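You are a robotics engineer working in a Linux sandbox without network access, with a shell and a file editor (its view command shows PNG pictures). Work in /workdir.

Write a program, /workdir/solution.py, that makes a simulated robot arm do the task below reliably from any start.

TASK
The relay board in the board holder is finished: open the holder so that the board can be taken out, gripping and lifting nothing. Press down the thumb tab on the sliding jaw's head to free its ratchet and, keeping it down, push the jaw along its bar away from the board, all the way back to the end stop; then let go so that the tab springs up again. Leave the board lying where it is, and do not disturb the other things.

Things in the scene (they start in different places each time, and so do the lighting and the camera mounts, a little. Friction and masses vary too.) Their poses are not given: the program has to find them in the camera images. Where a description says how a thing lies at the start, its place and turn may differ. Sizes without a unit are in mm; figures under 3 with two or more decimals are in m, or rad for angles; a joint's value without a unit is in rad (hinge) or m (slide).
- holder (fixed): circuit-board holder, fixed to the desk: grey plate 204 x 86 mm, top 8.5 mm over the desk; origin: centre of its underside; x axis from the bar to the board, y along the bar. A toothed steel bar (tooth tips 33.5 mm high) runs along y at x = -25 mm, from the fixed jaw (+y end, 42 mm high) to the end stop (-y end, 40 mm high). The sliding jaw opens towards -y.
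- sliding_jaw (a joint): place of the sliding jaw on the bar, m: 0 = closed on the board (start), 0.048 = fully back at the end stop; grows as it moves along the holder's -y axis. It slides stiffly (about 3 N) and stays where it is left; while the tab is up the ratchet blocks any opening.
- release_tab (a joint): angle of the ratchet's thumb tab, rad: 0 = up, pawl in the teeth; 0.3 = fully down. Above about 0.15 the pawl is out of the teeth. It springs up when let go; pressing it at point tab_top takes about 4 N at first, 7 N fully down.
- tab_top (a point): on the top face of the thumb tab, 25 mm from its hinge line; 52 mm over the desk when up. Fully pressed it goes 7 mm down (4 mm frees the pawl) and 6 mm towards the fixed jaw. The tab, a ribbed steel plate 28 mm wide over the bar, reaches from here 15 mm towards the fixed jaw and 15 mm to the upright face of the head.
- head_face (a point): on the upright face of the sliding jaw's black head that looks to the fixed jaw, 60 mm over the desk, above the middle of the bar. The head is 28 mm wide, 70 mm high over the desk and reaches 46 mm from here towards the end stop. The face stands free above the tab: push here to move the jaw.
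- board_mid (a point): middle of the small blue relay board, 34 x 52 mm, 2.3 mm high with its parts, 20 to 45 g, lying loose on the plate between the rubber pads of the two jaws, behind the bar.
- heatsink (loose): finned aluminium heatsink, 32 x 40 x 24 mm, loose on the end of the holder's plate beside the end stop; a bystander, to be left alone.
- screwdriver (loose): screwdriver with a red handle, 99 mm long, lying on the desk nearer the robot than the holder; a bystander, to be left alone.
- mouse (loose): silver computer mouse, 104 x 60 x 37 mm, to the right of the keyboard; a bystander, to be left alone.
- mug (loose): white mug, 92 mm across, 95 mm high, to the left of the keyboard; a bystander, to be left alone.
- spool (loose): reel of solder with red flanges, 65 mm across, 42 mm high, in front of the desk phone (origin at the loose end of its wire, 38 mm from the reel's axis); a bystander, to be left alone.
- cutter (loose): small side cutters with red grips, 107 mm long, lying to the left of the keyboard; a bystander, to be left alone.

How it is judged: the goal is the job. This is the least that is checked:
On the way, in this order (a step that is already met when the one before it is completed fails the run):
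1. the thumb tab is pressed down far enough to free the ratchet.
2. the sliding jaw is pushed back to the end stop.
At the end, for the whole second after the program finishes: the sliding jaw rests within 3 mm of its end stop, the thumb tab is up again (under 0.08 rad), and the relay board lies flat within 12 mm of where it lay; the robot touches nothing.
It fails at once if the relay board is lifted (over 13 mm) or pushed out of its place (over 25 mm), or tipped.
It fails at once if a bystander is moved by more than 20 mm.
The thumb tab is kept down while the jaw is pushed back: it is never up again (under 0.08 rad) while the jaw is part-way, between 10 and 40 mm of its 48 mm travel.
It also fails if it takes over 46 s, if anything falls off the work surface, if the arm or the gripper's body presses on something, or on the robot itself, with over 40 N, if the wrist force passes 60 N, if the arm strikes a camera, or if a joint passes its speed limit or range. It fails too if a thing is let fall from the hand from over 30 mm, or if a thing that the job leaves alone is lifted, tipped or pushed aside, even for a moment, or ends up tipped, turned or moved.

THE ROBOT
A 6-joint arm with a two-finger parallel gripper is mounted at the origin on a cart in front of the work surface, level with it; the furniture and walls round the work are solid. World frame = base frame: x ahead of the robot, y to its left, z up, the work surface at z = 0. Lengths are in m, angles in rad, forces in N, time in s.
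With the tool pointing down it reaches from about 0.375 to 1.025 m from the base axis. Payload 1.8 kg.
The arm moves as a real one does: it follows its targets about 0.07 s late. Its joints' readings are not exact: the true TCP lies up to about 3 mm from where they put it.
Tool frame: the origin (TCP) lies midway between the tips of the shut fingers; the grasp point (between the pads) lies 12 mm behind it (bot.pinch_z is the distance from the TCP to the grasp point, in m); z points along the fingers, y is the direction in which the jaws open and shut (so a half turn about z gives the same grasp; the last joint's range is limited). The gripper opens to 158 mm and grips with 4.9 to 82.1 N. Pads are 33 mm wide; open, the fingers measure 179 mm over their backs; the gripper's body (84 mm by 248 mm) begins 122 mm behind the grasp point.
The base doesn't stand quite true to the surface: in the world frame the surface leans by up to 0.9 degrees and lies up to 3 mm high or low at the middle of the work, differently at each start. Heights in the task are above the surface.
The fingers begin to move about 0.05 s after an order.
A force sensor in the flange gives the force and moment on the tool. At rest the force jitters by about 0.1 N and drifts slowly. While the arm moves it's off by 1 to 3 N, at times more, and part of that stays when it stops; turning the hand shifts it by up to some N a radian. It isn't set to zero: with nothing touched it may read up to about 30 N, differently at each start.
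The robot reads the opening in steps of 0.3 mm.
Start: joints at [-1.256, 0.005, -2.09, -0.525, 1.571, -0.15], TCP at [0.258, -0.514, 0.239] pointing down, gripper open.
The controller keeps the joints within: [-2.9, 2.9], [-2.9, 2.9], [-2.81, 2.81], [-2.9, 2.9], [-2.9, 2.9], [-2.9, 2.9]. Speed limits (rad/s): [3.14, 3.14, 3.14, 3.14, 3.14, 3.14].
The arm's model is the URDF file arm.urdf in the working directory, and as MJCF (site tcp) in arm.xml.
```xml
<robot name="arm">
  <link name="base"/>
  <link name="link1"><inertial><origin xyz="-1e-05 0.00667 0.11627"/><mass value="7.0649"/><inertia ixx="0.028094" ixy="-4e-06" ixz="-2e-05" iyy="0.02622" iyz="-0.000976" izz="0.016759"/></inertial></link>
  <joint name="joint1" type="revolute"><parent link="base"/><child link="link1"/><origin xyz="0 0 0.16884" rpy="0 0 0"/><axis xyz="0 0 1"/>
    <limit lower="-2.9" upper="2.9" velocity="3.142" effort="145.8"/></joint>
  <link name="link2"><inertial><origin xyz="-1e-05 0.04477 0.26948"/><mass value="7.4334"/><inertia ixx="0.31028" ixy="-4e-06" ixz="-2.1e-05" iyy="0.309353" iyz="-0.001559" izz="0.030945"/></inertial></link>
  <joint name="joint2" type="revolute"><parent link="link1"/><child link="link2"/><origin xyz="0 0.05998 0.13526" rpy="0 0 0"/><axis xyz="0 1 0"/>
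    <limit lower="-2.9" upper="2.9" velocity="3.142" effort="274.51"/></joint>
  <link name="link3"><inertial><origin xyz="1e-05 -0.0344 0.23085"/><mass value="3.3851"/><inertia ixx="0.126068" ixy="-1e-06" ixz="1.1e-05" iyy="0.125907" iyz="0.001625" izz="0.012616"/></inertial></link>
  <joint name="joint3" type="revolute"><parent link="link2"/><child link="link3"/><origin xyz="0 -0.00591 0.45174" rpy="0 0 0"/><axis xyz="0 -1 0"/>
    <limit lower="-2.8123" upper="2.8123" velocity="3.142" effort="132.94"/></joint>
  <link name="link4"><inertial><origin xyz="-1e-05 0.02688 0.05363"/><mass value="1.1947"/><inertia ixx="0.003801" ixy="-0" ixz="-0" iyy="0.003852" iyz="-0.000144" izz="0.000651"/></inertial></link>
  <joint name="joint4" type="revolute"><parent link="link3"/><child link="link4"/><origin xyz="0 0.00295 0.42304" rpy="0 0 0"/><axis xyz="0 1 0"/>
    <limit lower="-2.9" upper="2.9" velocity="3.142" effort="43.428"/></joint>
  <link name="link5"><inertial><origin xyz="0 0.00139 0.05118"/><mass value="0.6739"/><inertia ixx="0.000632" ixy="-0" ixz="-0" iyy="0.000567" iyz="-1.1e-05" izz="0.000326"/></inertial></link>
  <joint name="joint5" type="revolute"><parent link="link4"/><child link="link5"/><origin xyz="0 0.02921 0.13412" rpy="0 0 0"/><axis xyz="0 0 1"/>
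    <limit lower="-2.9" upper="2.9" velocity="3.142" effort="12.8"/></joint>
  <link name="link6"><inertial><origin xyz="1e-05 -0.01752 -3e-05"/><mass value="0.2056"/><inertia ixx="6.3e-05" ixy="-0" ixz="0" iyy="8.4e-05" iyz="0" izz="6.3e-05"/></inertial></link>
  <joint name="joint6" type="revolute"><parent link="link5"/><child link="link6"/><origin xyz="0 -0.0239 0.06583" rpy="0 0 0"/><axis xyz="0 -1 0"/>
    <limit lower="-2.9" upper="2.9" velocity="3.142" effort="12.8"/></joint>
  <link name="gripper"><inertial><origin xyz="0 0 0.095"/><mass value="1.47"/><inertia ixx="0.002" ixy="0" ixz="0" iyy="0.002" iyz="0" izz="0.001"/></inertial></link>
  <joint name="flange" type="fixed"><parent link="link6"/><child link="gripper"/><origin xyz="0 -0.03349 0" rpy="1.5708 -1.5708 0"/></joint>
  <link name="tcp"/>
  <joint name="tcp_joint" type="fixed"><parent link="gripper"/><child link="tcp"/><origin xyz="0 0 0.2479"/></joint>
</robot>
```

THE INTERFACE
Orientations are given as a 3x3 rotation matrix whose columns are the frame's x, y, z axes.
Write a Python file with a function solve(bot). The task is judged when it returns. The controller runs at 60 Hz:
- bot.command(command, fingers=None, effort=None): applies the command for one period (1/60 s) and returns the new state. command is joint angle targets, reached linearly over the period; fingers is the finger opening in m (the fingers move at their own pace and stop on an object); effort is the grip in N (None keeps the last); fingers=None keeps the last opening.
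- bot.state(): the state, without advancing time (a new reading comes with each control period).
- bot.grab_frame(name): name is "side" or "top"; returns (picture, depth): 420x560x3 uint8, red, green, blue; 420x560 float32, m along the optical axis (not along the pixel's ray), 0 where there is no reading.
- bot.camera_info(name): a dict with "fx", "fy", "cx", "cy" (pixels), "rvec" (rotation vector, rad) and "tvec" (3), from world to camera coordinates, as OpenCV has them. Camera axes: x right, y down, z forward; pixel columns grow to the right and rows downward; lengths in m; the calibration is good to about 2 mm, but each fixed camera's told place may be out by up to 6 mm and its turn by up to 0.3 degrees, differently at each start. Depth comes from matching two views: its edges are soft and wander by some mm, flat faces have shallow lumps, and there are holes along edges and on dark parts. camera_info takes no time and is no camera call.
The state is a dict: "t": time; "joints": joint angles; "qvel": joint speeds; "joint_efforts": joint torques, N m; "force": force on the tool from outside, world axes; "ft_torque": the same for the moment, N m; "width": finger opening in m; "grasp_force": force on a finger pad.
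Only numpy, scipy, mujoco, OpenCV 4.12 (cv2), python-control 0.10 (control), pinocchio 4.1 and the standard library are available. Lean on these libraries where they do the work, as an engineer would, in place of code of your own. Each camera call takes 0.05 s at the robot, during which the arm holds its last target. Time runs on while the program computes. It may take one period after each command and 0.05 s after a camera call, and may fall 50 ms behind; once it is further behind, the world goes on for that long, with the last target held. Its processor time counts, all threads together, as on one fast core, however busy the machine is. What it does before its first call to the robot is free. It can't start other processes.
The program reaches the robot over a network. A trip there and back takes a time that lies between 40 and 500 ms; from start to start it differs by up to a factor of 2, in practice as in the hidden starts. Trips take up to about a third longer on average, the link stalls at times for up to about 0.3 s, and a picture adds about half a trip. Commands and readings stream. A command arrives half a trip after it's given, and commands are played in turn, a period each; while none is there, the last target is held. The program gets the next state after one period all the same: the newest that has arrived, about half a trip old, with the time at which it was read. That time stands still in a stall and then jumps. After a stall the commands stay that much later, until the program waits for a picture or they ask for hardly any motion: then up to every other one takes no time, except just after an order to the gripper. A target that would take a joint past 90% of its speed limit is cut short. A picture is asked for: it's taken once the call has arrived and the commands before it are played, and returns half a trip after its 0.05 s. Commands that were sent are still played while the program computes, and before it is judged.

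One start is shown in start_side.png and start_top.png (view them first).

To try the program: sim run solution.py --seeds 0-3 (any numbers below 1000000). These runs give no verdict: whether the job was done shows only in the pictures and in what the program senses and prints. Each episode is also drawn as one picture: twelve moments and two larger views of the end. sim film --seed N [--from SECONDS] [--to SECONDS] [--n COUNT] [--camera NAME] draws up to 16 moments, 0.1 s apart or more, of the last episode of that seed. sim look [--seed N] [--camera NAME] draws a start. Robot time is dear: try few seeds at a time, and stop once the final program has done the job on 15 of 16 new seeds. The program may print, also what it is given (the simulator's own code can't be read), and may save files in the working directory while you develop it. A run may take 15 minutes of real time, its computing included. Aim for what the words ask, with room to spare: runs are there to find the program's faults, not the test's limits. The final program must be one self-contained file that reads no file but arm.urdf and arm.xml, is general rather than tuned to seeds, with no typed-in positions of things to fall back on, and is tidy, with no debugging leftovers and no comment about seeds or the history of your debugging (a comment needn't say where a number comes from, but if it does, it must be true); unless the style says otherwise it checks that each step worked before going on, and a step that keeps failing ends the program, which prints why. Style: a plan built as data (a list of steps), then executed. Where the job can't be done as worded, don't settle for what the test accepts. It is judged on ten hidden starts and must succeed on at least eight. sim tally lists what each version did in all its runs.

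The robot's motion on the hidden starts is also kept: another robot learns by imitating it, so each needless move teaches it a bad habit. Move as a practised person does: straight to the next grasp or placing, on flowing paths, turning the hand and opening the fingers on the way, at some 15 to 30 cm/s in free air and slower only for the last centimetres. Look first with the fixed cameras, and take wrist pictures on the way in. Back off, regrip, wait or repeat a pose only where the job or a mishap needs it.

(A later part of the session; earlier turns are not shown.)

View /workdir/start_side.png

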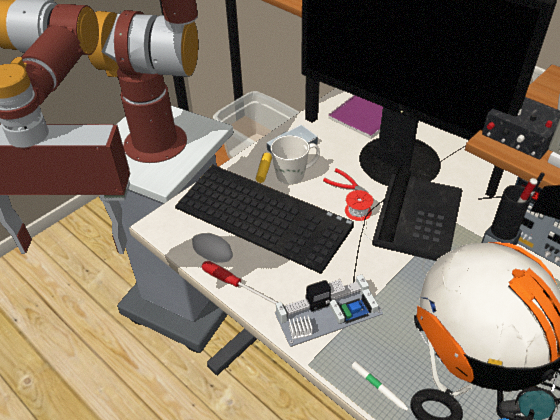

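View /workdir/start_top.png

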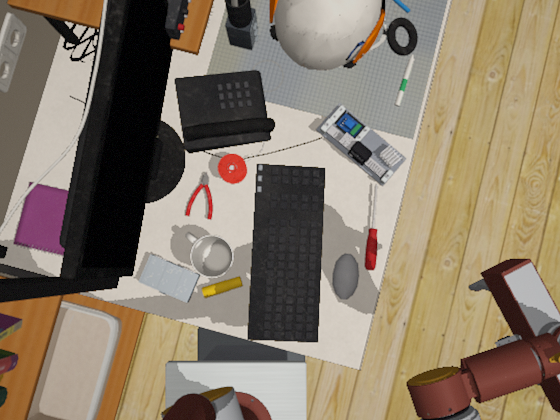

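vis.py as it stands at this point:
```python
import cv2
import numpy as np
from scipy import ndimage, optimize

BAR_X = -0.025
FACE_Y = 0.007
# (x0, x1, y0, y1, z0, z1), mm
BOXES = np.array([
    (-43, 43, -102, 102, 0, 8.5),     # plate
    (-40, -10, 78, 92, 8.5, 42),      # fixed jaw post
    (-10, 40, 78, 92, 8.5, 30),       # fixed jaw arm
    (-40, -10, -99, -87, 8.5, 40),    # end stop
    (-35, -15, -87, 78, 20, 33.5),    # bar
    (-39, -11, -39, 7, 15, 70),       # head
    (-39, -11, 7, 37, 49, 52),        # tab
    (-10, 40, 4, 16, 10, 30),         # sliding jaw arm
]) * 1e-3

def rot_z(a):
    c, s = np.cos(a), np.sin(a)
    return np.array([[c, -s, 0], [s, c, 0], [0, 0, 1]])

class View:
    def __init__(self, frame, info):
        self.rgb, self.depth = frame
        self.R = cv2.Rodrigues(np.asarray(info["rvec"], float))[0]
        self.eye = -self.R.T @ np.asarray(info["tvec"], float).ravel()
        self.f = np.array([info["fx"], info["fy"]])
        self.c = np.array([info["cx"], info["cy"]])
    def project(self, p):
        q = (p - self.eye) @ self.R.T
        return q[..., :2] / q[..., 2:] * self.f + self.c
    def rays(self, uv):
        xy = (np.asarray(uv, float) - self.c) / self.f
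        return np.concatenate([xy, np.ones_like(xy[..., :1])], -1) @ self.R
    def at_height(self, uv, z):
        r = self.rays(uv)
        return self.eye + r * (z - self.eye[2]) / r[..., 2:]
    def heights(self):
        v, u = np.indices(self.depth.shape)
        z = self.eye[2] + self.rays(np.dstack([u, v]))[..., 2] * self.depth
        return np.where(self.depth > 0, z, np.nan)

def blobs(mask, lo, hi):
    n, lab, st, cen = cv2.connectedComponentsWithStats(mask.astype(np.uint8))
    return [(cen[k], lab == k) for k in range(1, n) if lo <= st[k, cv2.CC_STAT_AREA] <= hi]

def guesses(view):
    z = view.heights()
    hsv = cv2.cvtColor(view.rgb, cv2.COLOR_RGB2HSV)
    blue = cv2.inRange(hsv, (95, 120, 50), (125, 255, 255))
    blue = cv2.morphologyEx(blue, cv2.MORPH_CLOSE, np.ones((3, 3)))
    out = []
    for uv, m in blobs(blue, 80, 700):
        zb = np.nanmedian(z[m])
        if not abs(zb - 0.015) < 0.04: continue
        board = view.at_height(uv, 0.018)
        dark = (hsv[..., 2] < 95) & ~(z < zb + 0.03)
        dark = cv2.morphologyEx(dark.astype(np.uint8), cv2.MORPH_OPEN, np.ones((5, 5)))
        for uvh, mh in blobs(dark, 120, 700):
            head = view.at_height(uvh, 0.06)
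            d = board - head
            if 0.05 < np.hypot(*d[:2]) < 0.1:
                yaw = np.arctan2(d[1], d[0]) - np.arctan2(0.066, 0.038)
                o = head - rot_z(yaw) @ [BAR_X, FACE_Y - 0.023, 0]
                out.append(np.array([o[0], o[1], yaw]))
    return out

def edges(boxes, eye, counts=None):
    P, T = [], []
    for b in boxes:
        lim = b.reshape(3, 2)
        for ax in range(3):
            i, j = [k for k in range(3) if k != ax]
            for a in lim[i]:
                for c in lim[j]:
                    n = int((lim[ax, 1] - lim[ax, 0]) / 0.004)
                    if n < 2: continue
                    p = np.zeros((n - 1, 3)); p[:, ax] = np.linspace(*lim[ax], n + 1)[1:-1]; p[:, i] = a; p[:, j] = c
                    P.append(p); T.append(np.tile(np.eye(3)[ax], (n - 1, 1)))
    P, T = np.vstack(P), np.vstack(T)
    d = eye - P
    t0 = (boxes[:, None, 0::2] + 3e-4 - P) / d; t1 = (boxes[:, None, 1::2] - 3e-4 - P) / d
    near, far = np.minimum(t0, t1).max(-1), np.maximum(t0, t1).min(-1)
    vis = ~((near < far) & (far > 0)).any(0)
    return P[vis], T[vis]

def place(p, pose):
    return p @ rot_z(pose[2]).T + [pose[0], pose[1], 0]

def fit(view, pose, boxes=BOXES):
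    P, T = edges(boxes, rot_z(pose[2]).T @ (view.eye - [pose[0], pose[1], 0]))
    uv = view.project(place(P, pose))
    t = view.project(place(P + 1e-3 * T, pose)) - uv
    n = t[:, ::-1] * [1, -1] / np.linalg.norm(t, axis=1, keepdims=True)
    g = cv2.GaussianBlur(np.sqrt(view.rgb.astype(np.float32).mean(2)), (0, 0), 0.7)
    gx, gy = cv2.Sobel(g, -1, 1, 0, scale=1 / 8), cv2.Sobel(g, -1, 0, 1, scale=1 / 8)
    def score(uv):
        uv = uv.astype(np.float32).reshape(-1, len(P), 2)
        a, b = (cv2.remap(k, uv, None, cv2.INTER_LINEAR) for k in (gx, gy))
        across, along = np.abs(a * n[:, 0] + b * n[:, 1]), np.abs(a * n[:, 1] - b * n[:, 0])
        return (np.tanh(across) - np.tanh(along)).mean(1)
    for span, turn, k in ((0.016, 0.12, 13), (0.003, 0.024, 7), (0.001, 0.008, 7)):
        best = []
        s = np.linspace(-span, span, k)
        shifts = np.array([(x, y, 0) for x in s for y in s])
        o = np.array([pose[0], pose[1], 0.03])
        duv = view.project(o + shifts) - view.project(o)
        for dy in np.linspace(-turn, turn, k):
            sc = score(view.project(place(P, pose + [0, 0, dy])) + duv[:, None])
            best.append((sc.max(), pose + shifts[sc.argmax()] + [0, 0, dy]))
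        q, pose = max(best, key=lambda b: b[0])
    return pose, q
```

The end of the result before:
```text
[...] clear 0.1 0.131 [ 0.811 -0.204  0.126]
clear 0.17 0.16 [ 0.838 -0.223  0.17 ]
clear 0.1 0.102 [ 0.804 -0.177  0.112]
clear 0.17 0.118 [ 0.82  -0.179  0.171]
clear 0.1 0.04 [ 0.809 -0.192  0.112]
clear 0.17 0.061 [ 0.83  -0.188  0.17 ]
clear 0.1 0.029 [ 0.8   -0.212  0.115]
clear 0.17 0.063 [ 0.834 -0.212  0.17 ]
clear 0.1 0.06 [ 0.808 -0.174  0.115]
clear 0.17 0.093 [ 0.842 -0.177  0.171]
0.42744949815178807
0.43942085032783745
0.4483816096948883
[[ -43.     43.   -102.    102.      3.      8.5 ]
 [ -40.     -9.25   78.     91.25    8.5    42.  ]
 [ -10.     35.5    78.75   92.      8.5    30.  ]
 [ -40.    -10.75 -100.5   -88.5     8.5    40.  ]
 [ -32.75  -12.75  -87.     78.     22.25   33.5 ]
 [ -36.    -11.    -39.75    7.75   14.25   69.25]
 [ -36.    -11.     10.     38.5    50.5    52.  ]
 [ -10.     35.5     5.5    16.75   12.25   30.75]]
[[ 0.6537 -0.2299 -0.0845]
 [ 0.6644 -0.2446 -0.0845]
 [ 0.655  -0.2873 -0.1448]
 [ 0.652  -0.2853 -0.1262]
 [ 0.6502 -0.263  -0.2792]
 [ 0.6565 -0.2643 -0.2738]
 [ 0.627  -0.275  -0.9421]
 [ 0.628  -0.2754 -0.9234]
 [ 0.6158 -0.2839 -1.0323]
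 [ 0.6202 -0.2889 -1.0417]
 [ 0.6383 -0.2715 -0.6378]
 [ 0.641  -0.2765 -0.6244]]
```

```bash
cd /workdir; python3 - <<'E'
s=open('vis.py').read()
a=s.index('BOXES =');b=s.index('def rot_z')
s=s[:a]+'''BOXES = np.array([
    (-43, 43, -102, 102, 3, 8.5),     # plate
    (-40, -10, 78, 91.5, 8.5, 42),      # fixed jaw post
    (-10, 35.5, 78.5, 92, 8.5, 30),       # fixed jaw arm
    (-40, -10, -100.5, -88.5, 8.5, 40),    # end stop
    (-34, -14, -88, 78, 22, 33.5),    # bar
    (-37, -12, -39, 8, 14, 69),       # head
    (-37, -12, 9.5, 38.5, 50, 52),        # tab
    (-10, 35.5, 5.5, 17, 12, 30.5),         # sliding jaw arm
]) * 1e-3

'''+s[b:]
s=s.replace('FACE_Y = 0.007','FACE_Y = 0.009')
open('vis.py','w').write(s)
E
cat > exp_tail.py <<'E'
import mujoco, pickle
from scipy.spatial.transform import Rotation as Rot
M=mujoco.MjModel.from_xml_path('arm.xml');DD=mujoco.MjData(M)
def fk(q):
    DD.qpos[:]=q;mujoco.mj_kinematics(M,DD);return DD.site_xpos[0].copy(),DD.site_xmat[0].reshape(3,3).copy()
def ik(q,p,R):
    q=q.copy();J=np.zeros((6,6))
    for _ in range(3):
        pp,RR=fk(q);mujoco.mj_comPos(M,DD);mujoco.mj_jacSite(M,DD,J[:3],J[3:],0)
        q+=np.linalg.solve(J,np.r_[p-pp,Rot.from_matrix(R@RR.T).as_rotvec()])
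    return q
def solve(bot):
    V={n:View(bot.grab_frame(n),bot.camera_info(n)) for n in('top','side')}
    p1,_=fit(V['top'],guesses(V['top'])[0]);p2,_=fit(V['side'],p1);pose=(p1+p2)/2;print(p1,p2)
    H=rot_z(pose[2]);O=np.r_[pose[:2],0]
    q=bot.state()['joints'].copy();p0,R0=fk(q);print(R0.round(2))
    R=min((H@np.diag(k) for k in((1,-1,-1),(-1,1,-1))),key=lambda R:Rot.from_matrix(R@R0.T).magnitude())
    rv=Rot.from_matrix(R@R0.T).as_rotvec();print(rv)
    log=[];pics=[]
    def go(p,RR=R,ph=0):
        nonlocal q
        q=ik(q,p,RR);s=bot.command(q,fingers=0,effort=40)
        log.append(np.r_[ph,s['t'],(p-O)@H,(fk(s['joints'])[0]-O)@H,s['force']@H,s['ft_torque']@H,s['width']]);return s['force']@H
    L=np.array([-.025,FACE_Y+.022,.070]);W=lambda L:O+H@L
    p3=W(L);c=p3+[0,0,.12]
    for k in range(1,161):
        u=k/160;u=u**3*(10-15*u+6*u*u)
        go((1-u)**2*p0+2*u*(1-u)*c+u*u*p3,Rot.from_rotvec(rv*u).as_matrix()@R0)
    for k in range(20):f0=go(W(L),ph=1)
    pics.append(bot.grab_frame('side'))
    for k in range(200):
        L[2]-=.012/60;f=go(W(L),ph=2)-f0
        if f[2]>16 or L[2]<.036:break
    for k in range(30):go(W(L),ph=3)
    pics.append(bot.grab_frame('side'))
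    y0=L[1]
    for k in range(300):
        L[1]-=.02/60;f=go(W(L),ph=4)-f0
        if f[1]>18 or f[2]>35 or y0-L[1]>.075:break
    for k in range(30):go(W(L),ph=5)
    pics.append(bot.grab_frame('side'))
    for k in range(90):
        L[2]+=.03/60;go(W(L),ph=6)
    for k in range(20):go(W(L),ph=7)
    pics.append(bot.grab_frame('side'))
    pickle.dump((np.array(log),pics,V['side'].project(W(np.array([-.025,0,.06]))),pose),open('exp.pkl','wb'))
E
cat vis.py exp_tail.py > exp.py; sim run exp.py --seeds 4
cat > pl.py <<'E'
import pickle,numpy as np,cv2
import matplotlib;matplotlib.use('Agg');import matplotlib.pyplot as plt
L,pics,c,pose=pickle.load(open('exp.pkl','rb'))
f,a=plt.subplots(4,figsize=(16,12),sharex=True);t=L[:,1];k=np.argmax(L[:,0]==2)
for i in(1,2): a[i-1].plot(t,L[:,2+i]*1e3,t,L[:,5+i]*1e3)
a[0].set_ylim(-50,50);a[1].set_ylim(35,80)
a[2].plot(t,L[:,8:11]-L[k,8:11]);a[3].plot(t,L[:,14],t,L[:,0]/50)
[x.grid() for x in a];plt.tight_layout();plt.savefig('p.png')
u,v=c.astype(int)
cv2.imwrite('q.png',np.hstack([cv2.resize(p[0][v-90:v+45,u-55:u+55,::-1],None,fx=4.3,fy=4.3,interpolation=cv2.INTER_CUBIC) for p in pics]))
E
python3 pl.py
```

```text
seed 4: ran (10.57 s, 0.12 s of it while the program computed)
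  peaks (forces smoothed over 0.04 s; joint_speed as a share of its limit): {'wrist_N': 49.21, 'joint_speed': 0.23}
  printed:
    [ 0.6161115  -0.2845896  -1.03634026] [ 0.62044483 -0.28925627 -1.04034026]
    [[ 0.45 -0.89 -0.  ]
     [-0.89 -0.45  0.01]
     [-0.01 -0.   -1.  ]]
    [-0.00631513 -0.00236841  0.06777696]
seed 4 drawn, picture: /workdir/pics/film_7_4.png
1 run
```

View /workdir/p.png

View /workdir/q.png

View /workdir/pics/film_7_4.png

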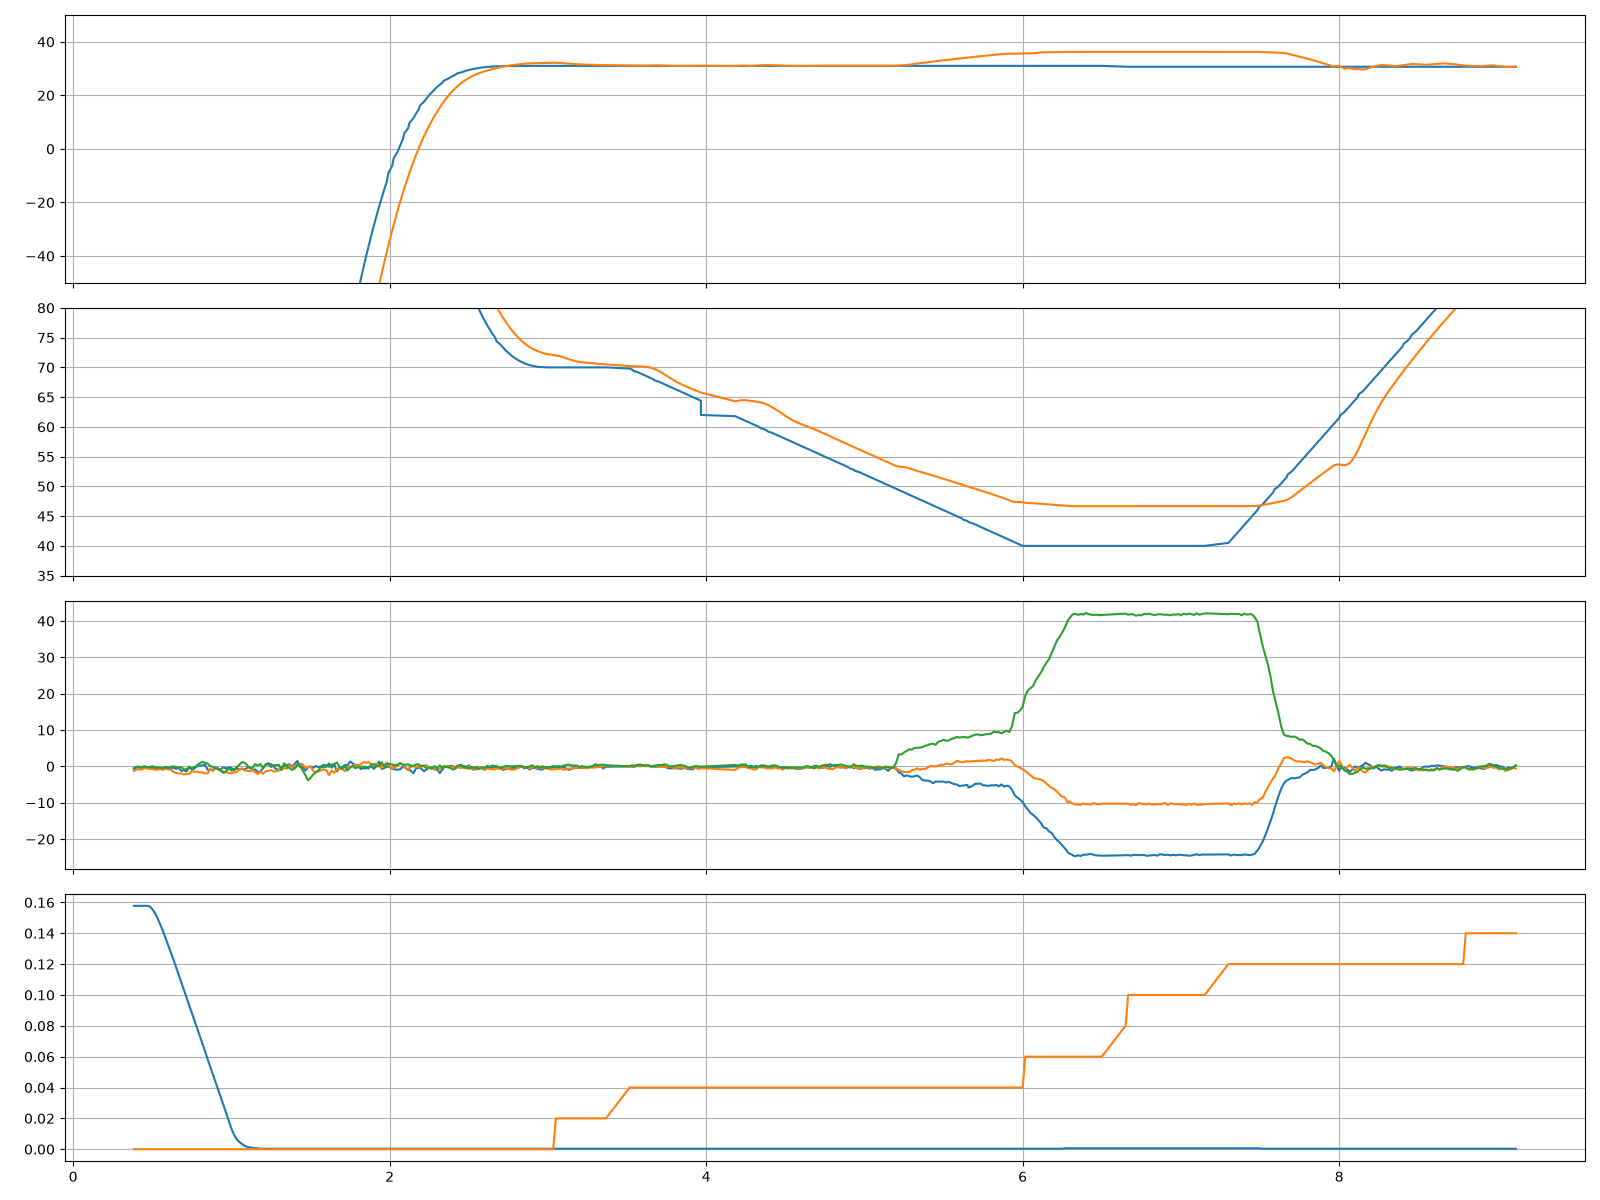

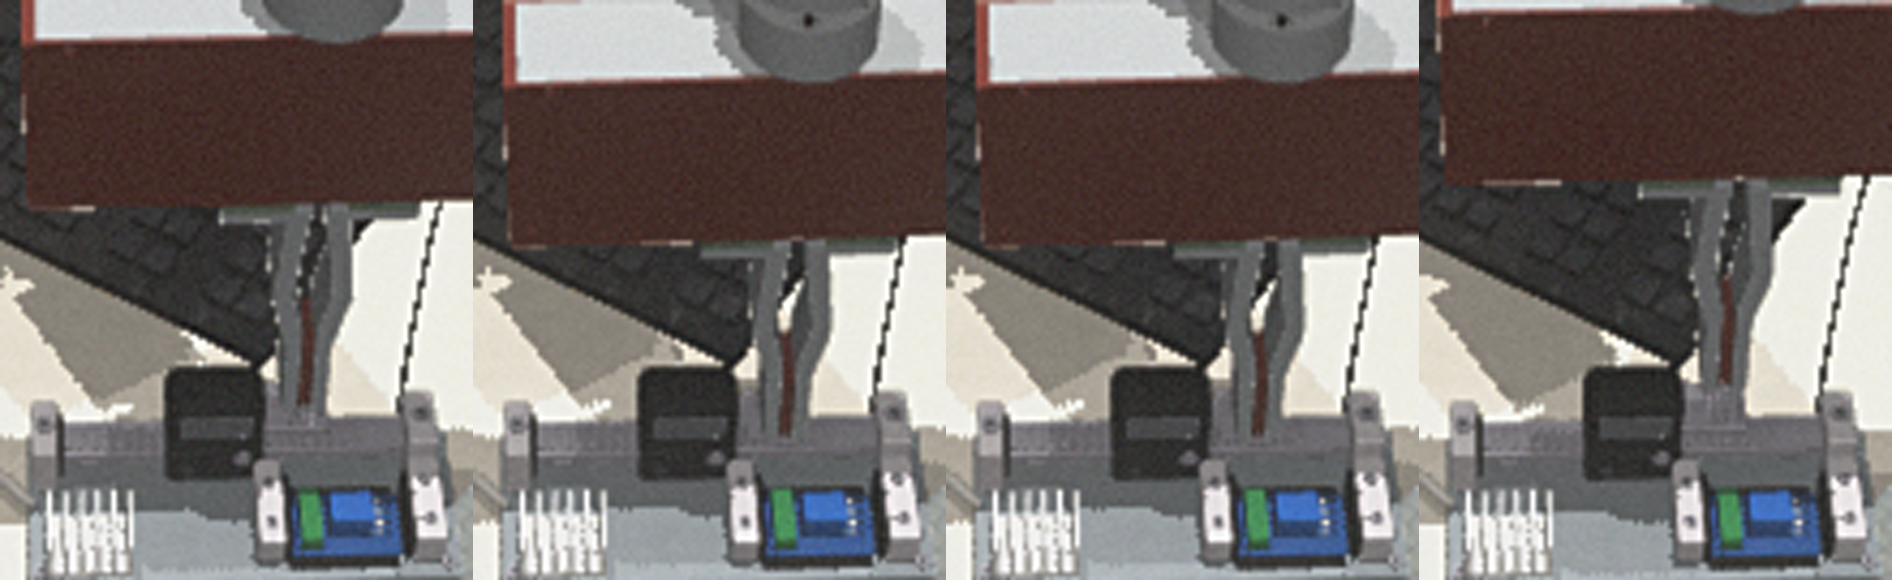

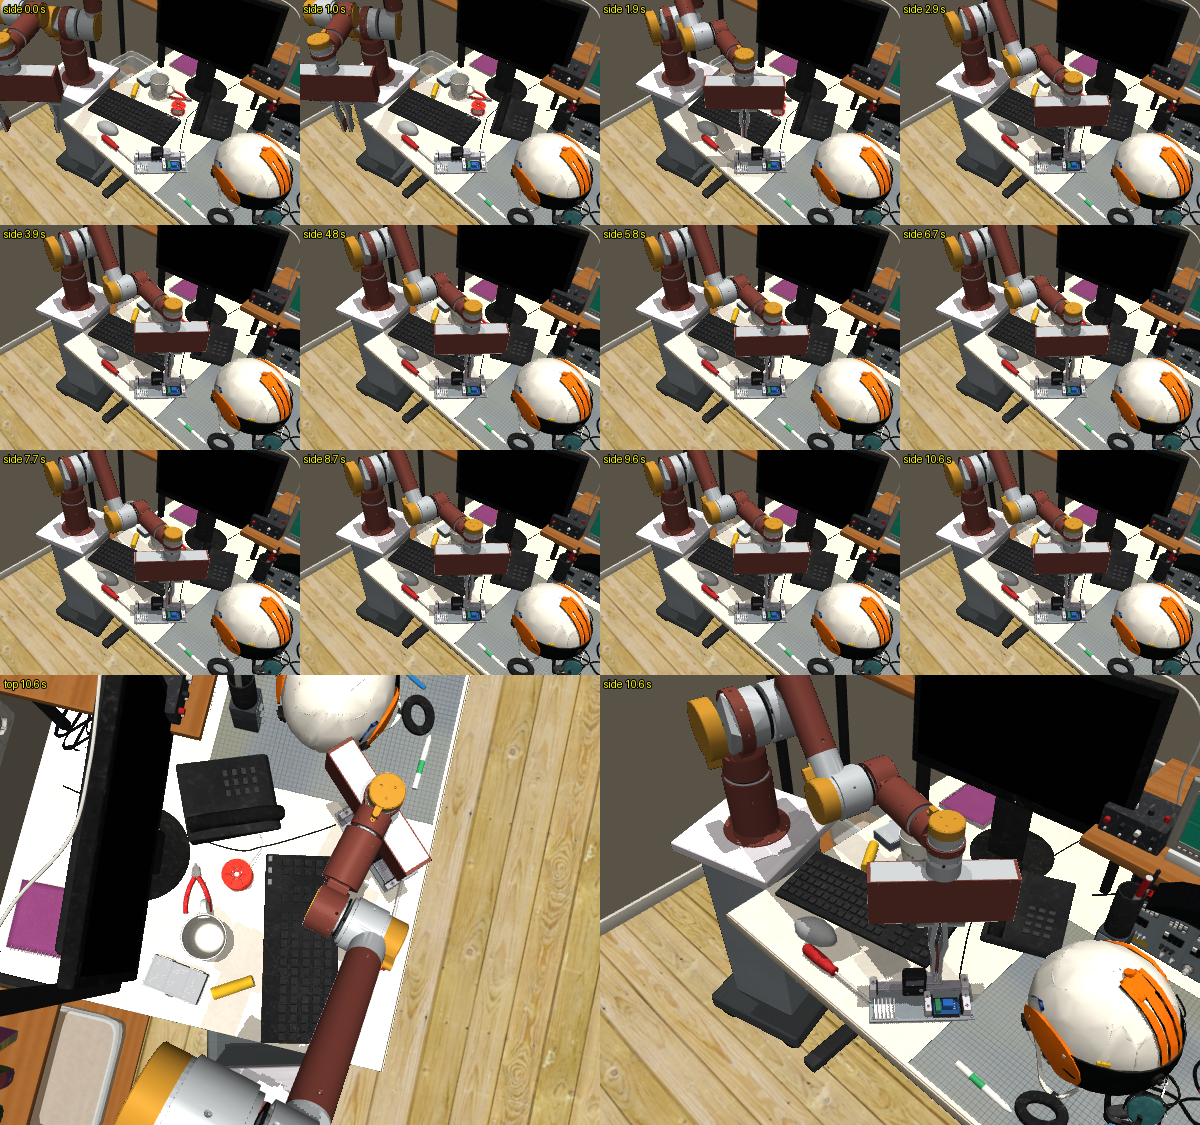

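```bash
cd /workdir; python3 - <<'E'
import pickle,numpy as np
np.set_printoptions(suppress=True,precision=1,linewidth=150)
L=pickle.load(open('exp.pkl','rb'))[0];k=np.argmax(L[:,0]==2)
for r in L[k+80:k+260:6]:print(r[:2],r[2:5]*1e3,r[5:8]*1e3,r[8:11]-L[k,8:11],(r[11:14]-L[k,11:14])*10)
s=open('exp_tail.py').read()
s=s.replace("s['width']]);return","s['width'],q,s['joints'],s['joint_efforts']]);return")
a=s.index("    for k in range(200)");b=s.index("    for k in range(90)")
s=s[:a]+'''    for k in range(200):
        L[2]-=.015/60;f=go(W(L),ph=2)-f0
        if f[2]>2.5 or L[2]<.036:break
    tgt=log[-1][5:8]+[0,.005,-.009];L0=L.copy()
    for k in range(40):
        L=L0+(tgt-L0)*min(1,(k+1)/25);go(W(L),ph=3)
    y0=L[1]
    for k in range(300):
        L[1]-=.02/60;f=go(W(L),ph=4)-f0
        if f[1]>12 or f[2]>30 or y0-L[1]>.085:break
    for k in range(30):go(W(L),ph=5)
    pics.append(bot.grab_frame('side'))
'''+s[b:]
open('exp_tail.py','w').write(s)
E
cat vis.py exp_tail.py > exp.py; sim run exp.py --seeds 1; sed -i 's/a\[3\].plot(t,L\[:,14\],t,L\[:,0\]\/50)/a[3].plot(t,L[:,2]*1e3,t,L[:,5]*1e3);a[3].set_ylim(-35,-15)/;s/(-50,50)/(-60,50)/' pl.py; python3 pl.py
```

View /workdir/p.png

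View /workdir/q.png

```text
[2.  4.8] [-25.   31.   53.8] [-25.   31.   57.6] [-0.1 -0.4  0.5] [-0.4 -0.3  0. ]
[2.  4.9] [-25.   31.   52.6] [-25.   31.   56.5] [-0.4 -0.3  0.2] [-0.3 -0.2 -0.1]
[2. 5.] [-25.   31.   51.4] [-25.   31.   55.2] [-0.4 -0.2 -0.3] [-0.2 -0.1  0.1]
[2.  5.2] [-25.   31.   50.2] [-25.  31.  54.] [-1.2 -0.3 -0.2] [-0.1  0.2  0.1]
[2.  5.2] [-25.  31.  49.] [-24.9  31.2  53.2] [-2.8 -1.5  3.8] [-4.1  7.2 -0.1]
[2.  5.3] [-25.   31.   47.8] [-24.9  32.   52.5] [-3.  -0.9  5.2] [-1.4  8.3 -0.2]
[2.  5.5] [-25.   31.   46.6] [-24.9  32.7  51.7] [-4.2 -0.   5.9] [ 0.8 10.1 -0.2]
[2.  5.5] [-25.   31.   45.4] [-24.9  33.4  50.9] [-4.6  0.5  7.6] [ 2.3 12.2 -0.3]
[2.  5.7] [-25.   31.   44.2] [-24.8  34.1  50. ] [-5.1  1.4  7.9] [ 4.2 13.8 -0.4]
[2.  5.8] [-25.  31.  43.] [-24.9  34.7  49.2] [-5.2  1.6  8.7] [ 4.9 13.6 -0.3]
[2.  5.8] [-25.   31.   41.8] [-24.9  35.3  48.3] [-5.5  1.8  9.4] [ 6.2 14.  -0.4]
[2. 6.] [-25.   31.   40.6] [-24.8  35.6  47.4] [-8.   0.3 14.7] [ 2.  21.3 -0.5]
[3. 6.] [-25.  31.  40.] [-24.6  35.7  47.2] [-12.8  -2.4  21.6] [-7.7 35.3 -1.3]
[3.  6.2] [-25.  31.  40.] [-24.5  36.1  47. ] [-17.   -4.7  28.5] [-14.9  46.9  -1.5]
[3.  6.2] [-25.  31.  40.] [-24.4  36.2  46.8] [-21.7  -8.4  36.8] [-24.2  60.8  -2. ]
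[3.  6.3] [-25.  31.  40.] [-24.3  36.2  46.7] [-24.4 -10.5  41.7] [-30.3  68.7  -2.7]
[3.  6.5] [-25.  31.  40.] [-24.3  36.2  46.7] [-24.4 -10.1  41.7] [-30.3  68.5  -2.6]
[5.  6.7] [-25.   30.7  40. ] [-24.3  36.2  46.7] [-24.6 -10.6  41.9] [-30.4  68.6  -2.5]
[5.  6.8] [-25.   30.7  40. ] [-24.3  36.2  46.7] [-24.6 -10.5  41.9] [-30.3  68.4  -2.4]
[5.  6.9] [-25.   30.7  40. ] [-24.3  36.2  46.7] [-24.3 -10.3  41.8] [-30.4  68.6  -2.3]
[5. 7.] [-25.   30.7  40. ] [-24.3  36.2  46.7] [-24.3 -10.4  41.9] [-30.3  68.5  -2.5]
[5.  7.1] [-25.   30.7  40. ] [-24.3  36.2  46.7] [-24.4 -10.2  41.7] [-30.3  68.5  -2.4]
[6.  7.3] [-25.   30.7  41. ] [-24.3  36.2  46.7] [-24.5 -10.7  42. ] [-30.2  68.4  -2.5]
[6.  7.4] [-25.   30.7  44. ] [-24.3  36.2  46.7] [-24.3 -10.3  41.8] [-30.4  68.4  -2.5]
[6.  7.5] [-25.   30.7  47. ] [-24.4  36.2  46.9] [-20.7  -8.6  33.1] [-23.1  57.4  -2. ]
[6.  7.6] [-25.   30.7  50. ] [-24.8  35.9  47.4] [-8.1 -0.4 14.5] [-0.5 22.8 -0.6]
[6.  7.7] [-25.   30.7  53. ] [-24.9  34.9  48.5] [-3.3  1.6  8.2] [ 4.9  8.4 -0.3]
[6.  7.8] [-25.   30.7  56. ] [-25.   33.4  50.6] [-1.   1.1  6.2] [ 1.1  3.8 -0.2]
[6.  7.9] [-25.   30.7  59. ] [-25.1  31.7  52.6] [-0.4 -0.2  4. ] [-1.9 -1.   0.2]
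[6. 8.] [-25.   30.7  62. ] [-26.9  30.8  53.7] [-0.5  1.   0.2] [ 1.7 -0.1  0.1]
seed 1: ran (12.5 s, 0.12 s of it while the program computed)
  peaks (forces smoothed over 0.04 s; joint_speed as a share of its limit): {'wrist_N': 44.45, 'joint_speed': 0.25}
  printed:
    [ 0.65462867 -0.22990157 -0.08454071] [ 0.664962   -0.24456824 -0.07920738]
    [[ 0.45 -0.89 -0.  ]
     [-0.89 -0.45  0.01]
     [-0.02 -0.   -1.  ]]
    [-0.01106265 -0.01220322  1.02425342]
seed 1 drawn, picture: /workdir/pics/film_8_1.png
1 run
```

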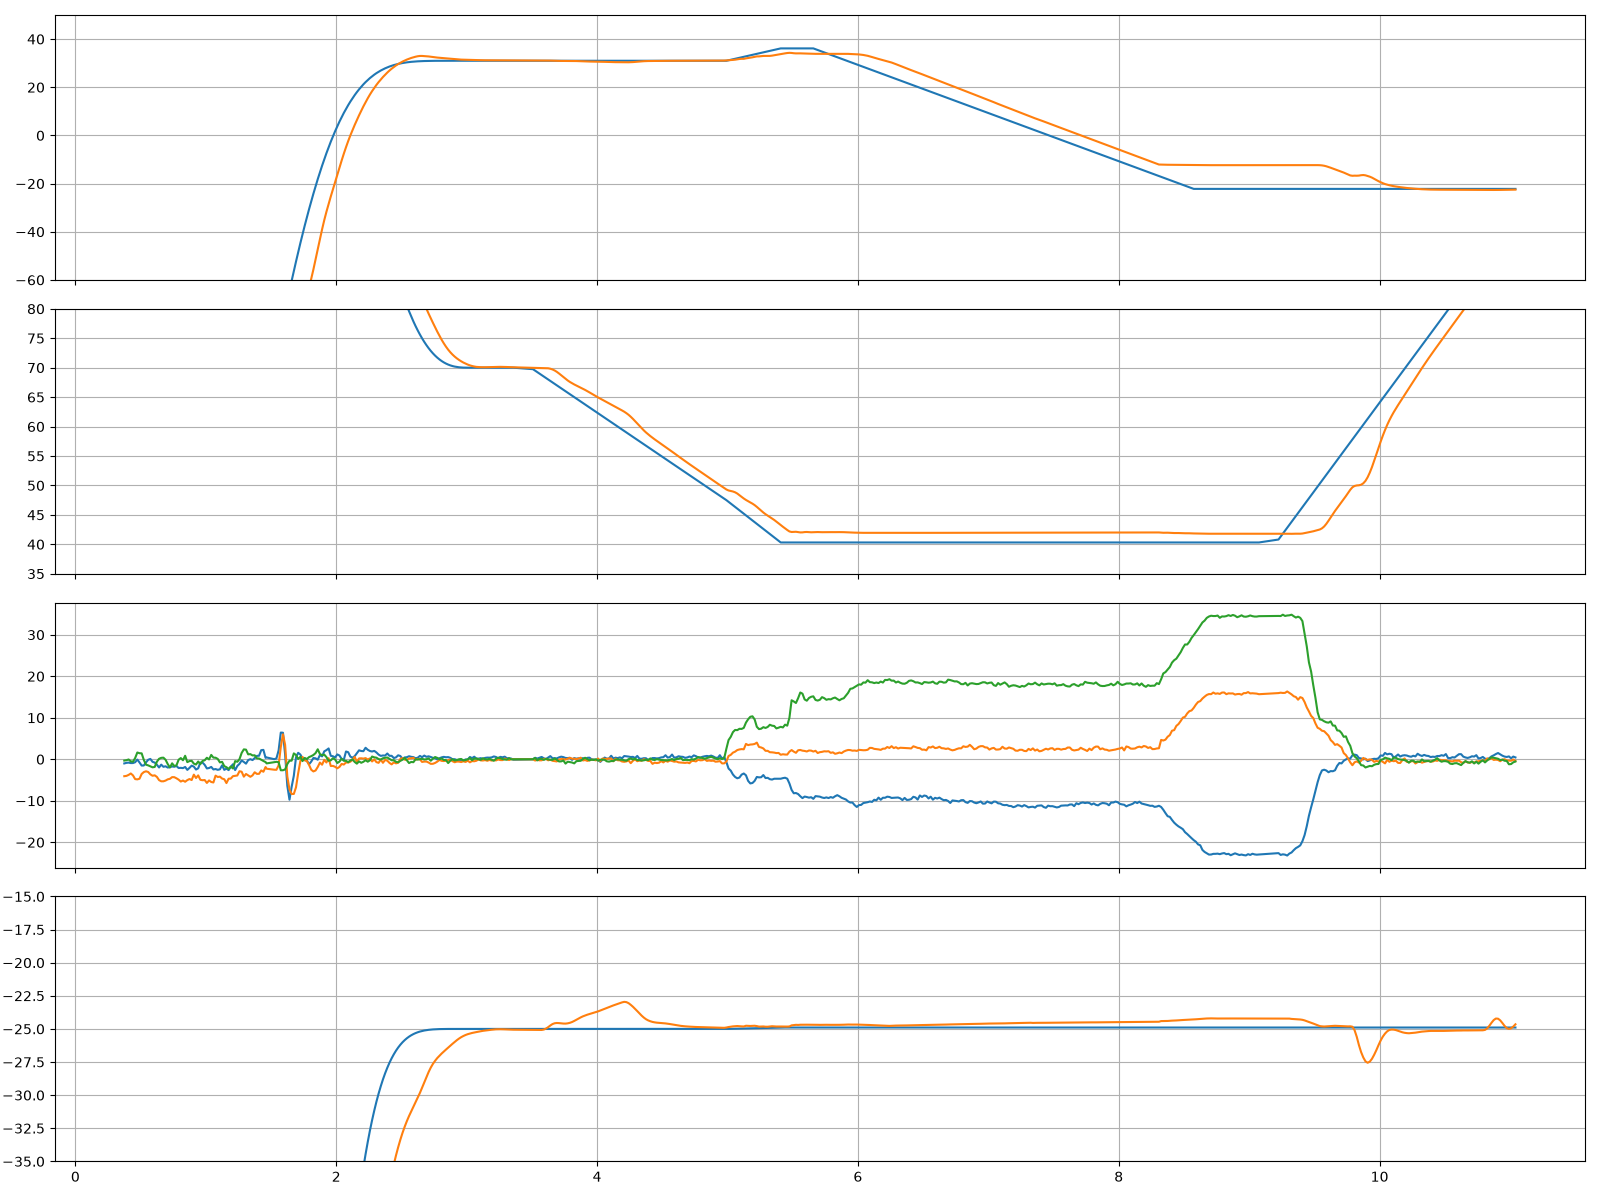

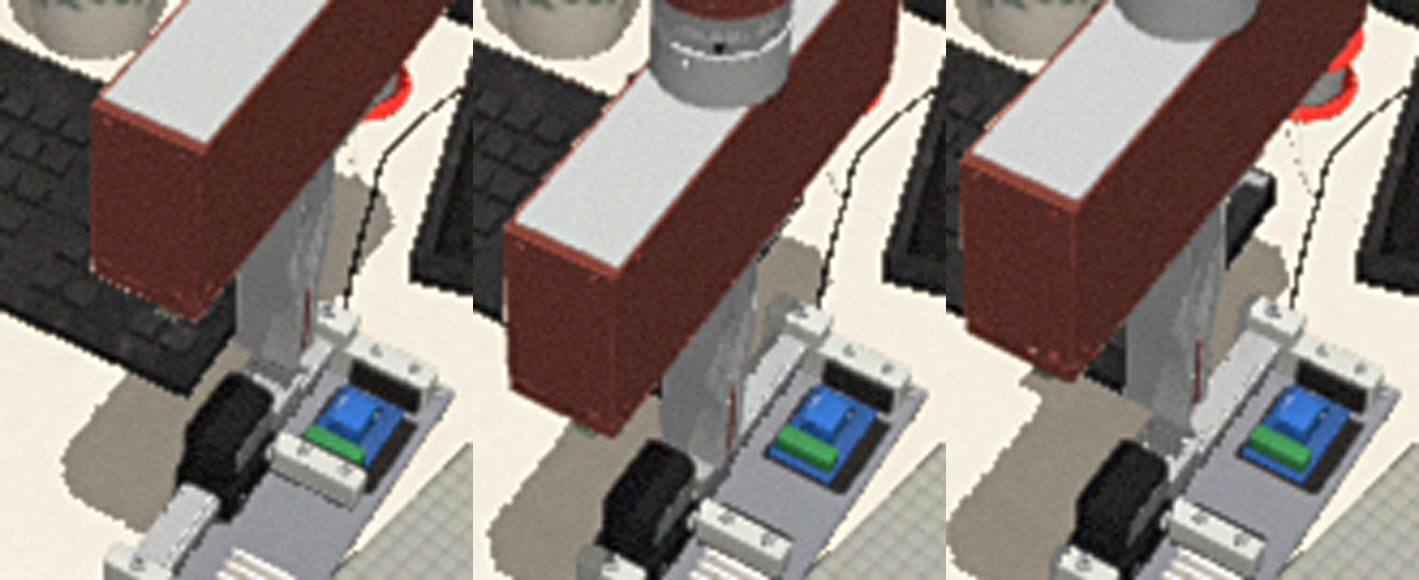

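```bash
cd /workdir; cp exp.pkl exp1.pkl; cat > id.py <<'E'
from exp import *
np.set_printoptions(suppress=True,precision=2,linewidth=170)
L,_,_,pose=pickle.load(open('exp.pkl','rb'));H=rot_z(pose[2]);k=np.argmax(L[:,0]==2)-1
qc,q,tau=L[:,15:21],L[:,21:27],L[:,27:33]
for i in list(range(k,len(L),12)):
    fk(q[i]);mujoco.mj_comPos(M,DD);J=np.zeros((6,6));mujoco.mj_jacSite(M,DD,J[:3],J[3:],0)
    F=L[i,8:11]-L[k,8:11]
    print(int(L[i,0]),round(L[i,1],2),F,(q[i]-qc[i-8])*1e3,J[:3].T@H@F,tau[i]-tau[k])
print(H.T@J[:3],q[-1])
E
python3 id.py
```

```text
1 3.36 [0. 0. 0.] [ 0.13 -0.27 -0.18  0.14  0.08  0.09] [0. 0. 0. 0. 0. 0.] [0. 0. 0. 0. 0. 0.]
2 3.69 [ 0.31 -0.54 -0.14] [ 0.16  0.04  0.37 -0.72  0.04  0.02] [-0.3  -0.02  0.24 -0.12 -0.12  0.  ] [-0.44  1.26 -1.44  0.15  0.08  0.02]
2 3.89 [ 0.38 -0.3   0.07] [ 0.13  0.56  1.52 -0.5   0.03  0.01] [-0.14 -0.16  0.32 -0.15 -0.04  0.  ] [-0.73  0.09 -5.24 -0.04  0.09  0.  ]
2 4.09 [ 0.29  0.18 -0.57] [ 0.13  0.54  2.67 -0.5   0.02  0.  ] [ 0.16  0.33 -0.13  0.05  0.08  0.  ] [ -0.98  -0.06 -10.74  -0.04  -0.01  -0.04]
2 4.29 [ 0.41 -0.07  0.16] [ 0.12  0.4   2.33 -0.64  0.02  0.  ] [ 0.02 -0.2   0.33 -0.16  0.02  0.  ] [ -1.09   0.17 -12.51   0.02   0.12  -0.01]
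2 4.49 [ 0.55 -0.45 -0.17] [ 0.13  0.51  0.65 -0.51  0.03  0.01] [-0.21 -0.05  0.36 -0.17 -0.07  0.  ] [ -1.37  -0.25 -12.47  -0.     0.04  -0.03]
2 4.69 [ 0.54 -0.79 -0.15] [ 0.14  0.48  0.2  -0.51  0.04  0.  ] [-0.44 -0.09  0.44 -0.21 -0.17  0.  ] [ -1.67  -0.35 -12.64   0.06  -0.02   0.1 ]
2 4.89 [ 0.77 -0.34  0.39] [ 0.15  0.47  0.07 -0.52  0.04  0.  ] [-0.1  -0.47  0.72 -0.33 -0.01  0.  ] [ -1.9   -0.56 -12.74  -0.01  -0.01   0.07]
3 5.09 [-4.31  2.36  7.34] [ 0.69 -0.73 -0.24  0.12  0.98  0.34] [ 0.89 -3.63  0.1   0.01  0.22 -0.  ] [ -0.58   3.46 -12.72  -0.34  -0.1    0.09]
3 5.29 [-4.42  2.03  7.55] [-0.36 -0.87 -0.28 -0.2   0.79 -2.59] [ 0.66 -3.75  0.17 -0.03  0.11 -0.  ] [  0.63   2.29 -12.77  -0.21  -0.1    1.37]
3 5.49 [-7.28  2.21 14.22] [-0.85 -1.16 -0.01 -0.78 -1.88 -2.74] [ 0.36 -7.44  1.27 -0.53 -0.14 -0.  ] [  0.71   2.16 -12.96   0.13   0.28   1.42]
4 5.69 [-8.84  1.5  14.15] [-1.19 -2.44  0.25 -0.21 -4.14 -2.84] [-0.34 -7.08  0.45 -0.15 -0.52 -0.  ] [  0.64   4.22 -13.13   0.01   0.56   1.36]
4 5.89 [-9.37  1.85 14.7 ] [ 1.6  -3.01 -0.93 -0.81 -4.03  0.02] [-0.19 -7.28  0.28 -0.08 -0.47 -0.  ] [-12.51   6.55  -9.23   0.54   0.46  -0.08]
4 6.09 [-10.07   2.74  18.59] [ 6.04 -3.68 -3.01 -2.51 -4.68  0.69] [ 0.28 -9.61  1.36 -0.57 -0.3  -0.  ] [-17.22   8.05  -4.56   1.26   0.61  -0.1 ]
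4 6.29 [-9.14  2.9  18.5 ] [ 6.86 -4.04 -4.35 -4.22 -4.21  0.59] [ 0.49 -9.78  1.87 -0.81 -0.17 -0.  ] [-17.15   8.65  -2.59   2.06   0.65  -0.11]
4 6.49 [-8.97  2.29 18.12] [ 6.8  -3.95 -4.69 -5.28 -4.61  0.63] [ 0.09 -9.65  1.96 -0.85 -0.34 -0.  ] [-16.85   8.18  -2.23   2.83   0.64  -0.03]
4 6.69 [-9.96  2.6  19.19] [ 6.69 -3.85 -5.02 -6.37 -4.97  0.67] [  0.09 -10.11   1.77  -0.76  -0.39  -0.  ] [-16.63   8.01  -1.71   3.63   0.6   -0.11]
4 6.89 [-10.33   2.41  18.21] [ 6.57 -3.75 -5.36 -7.48 -5.35  0.7 ] [-0.14 -9.41  1.18 -0.48 -0.5  -0.  ] [-16.51   7.69  -1.43   4.47   0.66  -0.14]
4 7.09 [-10.57   2.43  17.97] [ 6.49 -3.61 -5.67 -8.64 -6.    0.73] [-0.21 -9.21  0.94 -0.37 -0.54 -0.  ] [-16.48   7.25  -1.07   5.24   0.8   -0.11]
4 7.29 [-11.18   1.95  17.83] [ 6.37 -3.49 -6.01 -9.83 -6.51  0.75] [-0.67 -9.04  0.65 -0.23 -0.77 -0.  ] [-16.26   7.1   -0.67   6.14   0.89  -0.15]
4 7.49 [-11.2    2.66  18.06] [ 6.35 -3.49 -5.91 -9.58 -6.51  0.74] [-0.26 -9.14  0.59 -0.2  -0.59 -0.  ] [-16.33   7.1   -0.92   5.85   0.9   -0.12]
4 7.69 [-10.73   2.31  17.63] [ 6.32 -3.49 -5.88 -9.61 -6.6   0.74] [-0.45 -9.02  0.78 -0.29 -0.65 -0.  ] [-16.27   7.06  -0.97   5.82   0.87  -0.09]
4 7.89 [-10.49   2.33  17.66] [ 6.28 -3.47 -5.85 -9.63 -6.68  0.74] [-0.44 -9.12  0.95 -0.36 -0.64 -0.  ] [-16.22   6.92  -0.9    5.78   0.86  -0.11]
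4 8.09 [-10.81   2.56  18.31] [ 6.24 -3.46 -5.84 -9.65 -6.76  0.73] [-0.38 -9.48  1.01 -0.38 -0.63 -0.  ] [-16.11   6.87  -0.88   5.78   0.84  -0.15]
4 8.29 [-11.28   2.59  18.34] [ 6.21 -3.45 -5.81 -9.68 -6.84  0.73] [-0.5  -9.41  0.76 -0.25 -0.7  -0.  ] [-16.08   6.81  -0.92   5.78   0.89  -0.15]
4 8.49 [-16.74  10.03  26.83] [ 8.28 -4.73 -7.12 -7.63 -0.82  1.57] [  3.28 -13.05  -0.67   0.48   0.72  -0.  ] [-19.35  10.22   0.8    5.     0.92  -0.18]
5 8.69 [-22.86  15.7   34.4 ] [11.   -6.28 -8.71 -5.5   4.94  2.65] [  5.79 -16.09  -2.45   1.4    1.59  -0.  ] [-21.6   12.81   2.05   4.2    0.32  -0.28]
5 8.89 [-22.56  15.58  34.59] [11.38 -6.43 -8.89 -5.39  5.09  2.68] [  5.78 -16.3   -2.16   1.27   1.6   -0.  ] [-21.35  12.43   2.22   4.26   0.27  -0.34]
6 9.22 [-22.51  15.94  34.54] [11.43 -6.43 -8.89 -5.4   4.98  2.67] [  6.02 -16.24  -2.24   1.31   1.7   -0.  ] [-21.21  12.46   2.14   4.21   0.25  -0.28]
6 9.43 [-18.17  13.79  30.32] [11.25 -1.85 -7.78 -6.47  5.23  2.35] [  5.46 -14.66  -0.97   0.71   1.63  -0.  ] [-21.28 -17.75   0.7    5.1    0.33  -0.35]
6 9.62 [-2.75  4.62  9.13] [10.36  4.66 -6.36 -8.84  3.4   0.52] [ 2.47 -5.03  1.23 -0.48  0.95 -0.  ] [-21.32 -27.44  -0.52   5.9    0.26  -0.07]
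6 9.82 [ 1.09 -0.52  0.25] [ 7.31  6.16 -5.3  -8.79 -0.83  0.12] [-0.12 -0.47  0.89 -0.42 -0.01  0.  ] [-16.59 -31.5   -0.65   6.17   0.3   -0.05]
6 10.02 [ 0.93 -0.63 -0.01] [ 3.16  2.66 -2.44 -2.88 -0.91  0.12] [-0.22 -0.26  0.7  -0.34 -0.06  0.  ] [-16.23 -29.94  -0.31   5.93   0.52  -0.09]
6 10.22 [ 0.82 -0.69 -0.83] [ 0.51 -0.04 -0.85 -0.21 -0.87 -0.32] [-0.28  0.32  0.27 -0.15 -0.09  0.  ] [-16.4  -30.36   0.97   5.7    0.91   0.07]
6 10.42 [ 0.66 -0.29 -0.12] [-0.21 -0.78 -0.22  0.52 -0.84 -0.32] [-0.05 -0.09  0.4  -0.2   0.    0.  ] [-16.55 -30.06   1.13   5.75   1.15   0.21]
6 10.62 [ 1.34 -0.71 -1.4 ] [-0.23 -0.89 -0.03  0.85 -0.82 -0.32] [-0.19  0.61  0.29 -0.18 -0.03  0.  ] [-16.3  -29.82   1.45   5.71   1.42   0.27]
7 10.82 [ 0.09  0.21 -0.28] [-0.22 -0.73 -0.    0.29 -0.65 -0.31] [ 0.15  0.19 -0.14  0.06  0.07  0.  ] [-15.93 -25.31   1.21   5.42   1.48   0.38]
7 11.02 [ 0.75 -0.05 -0.73] [-0.25 -0.49  0.08 -0.03 -0.21 -0.31] [ 0.12  0.34  0.09 -0.07  0.08  0.  ] [-15.56 -24.8    0.46   5.91   1.58   0.51]
[[ 0.2  -0.2   0.57 -0.28  0.13  0.  ]
 [ 0.65  0.09 -0.26  0.13  0.28  0.  ]
 [ 0.   -0.68  0.48 -0.2  -0.    0.  ]] [-0.51  0.46 -1.97 -0.85  1.57 -0.43]
```

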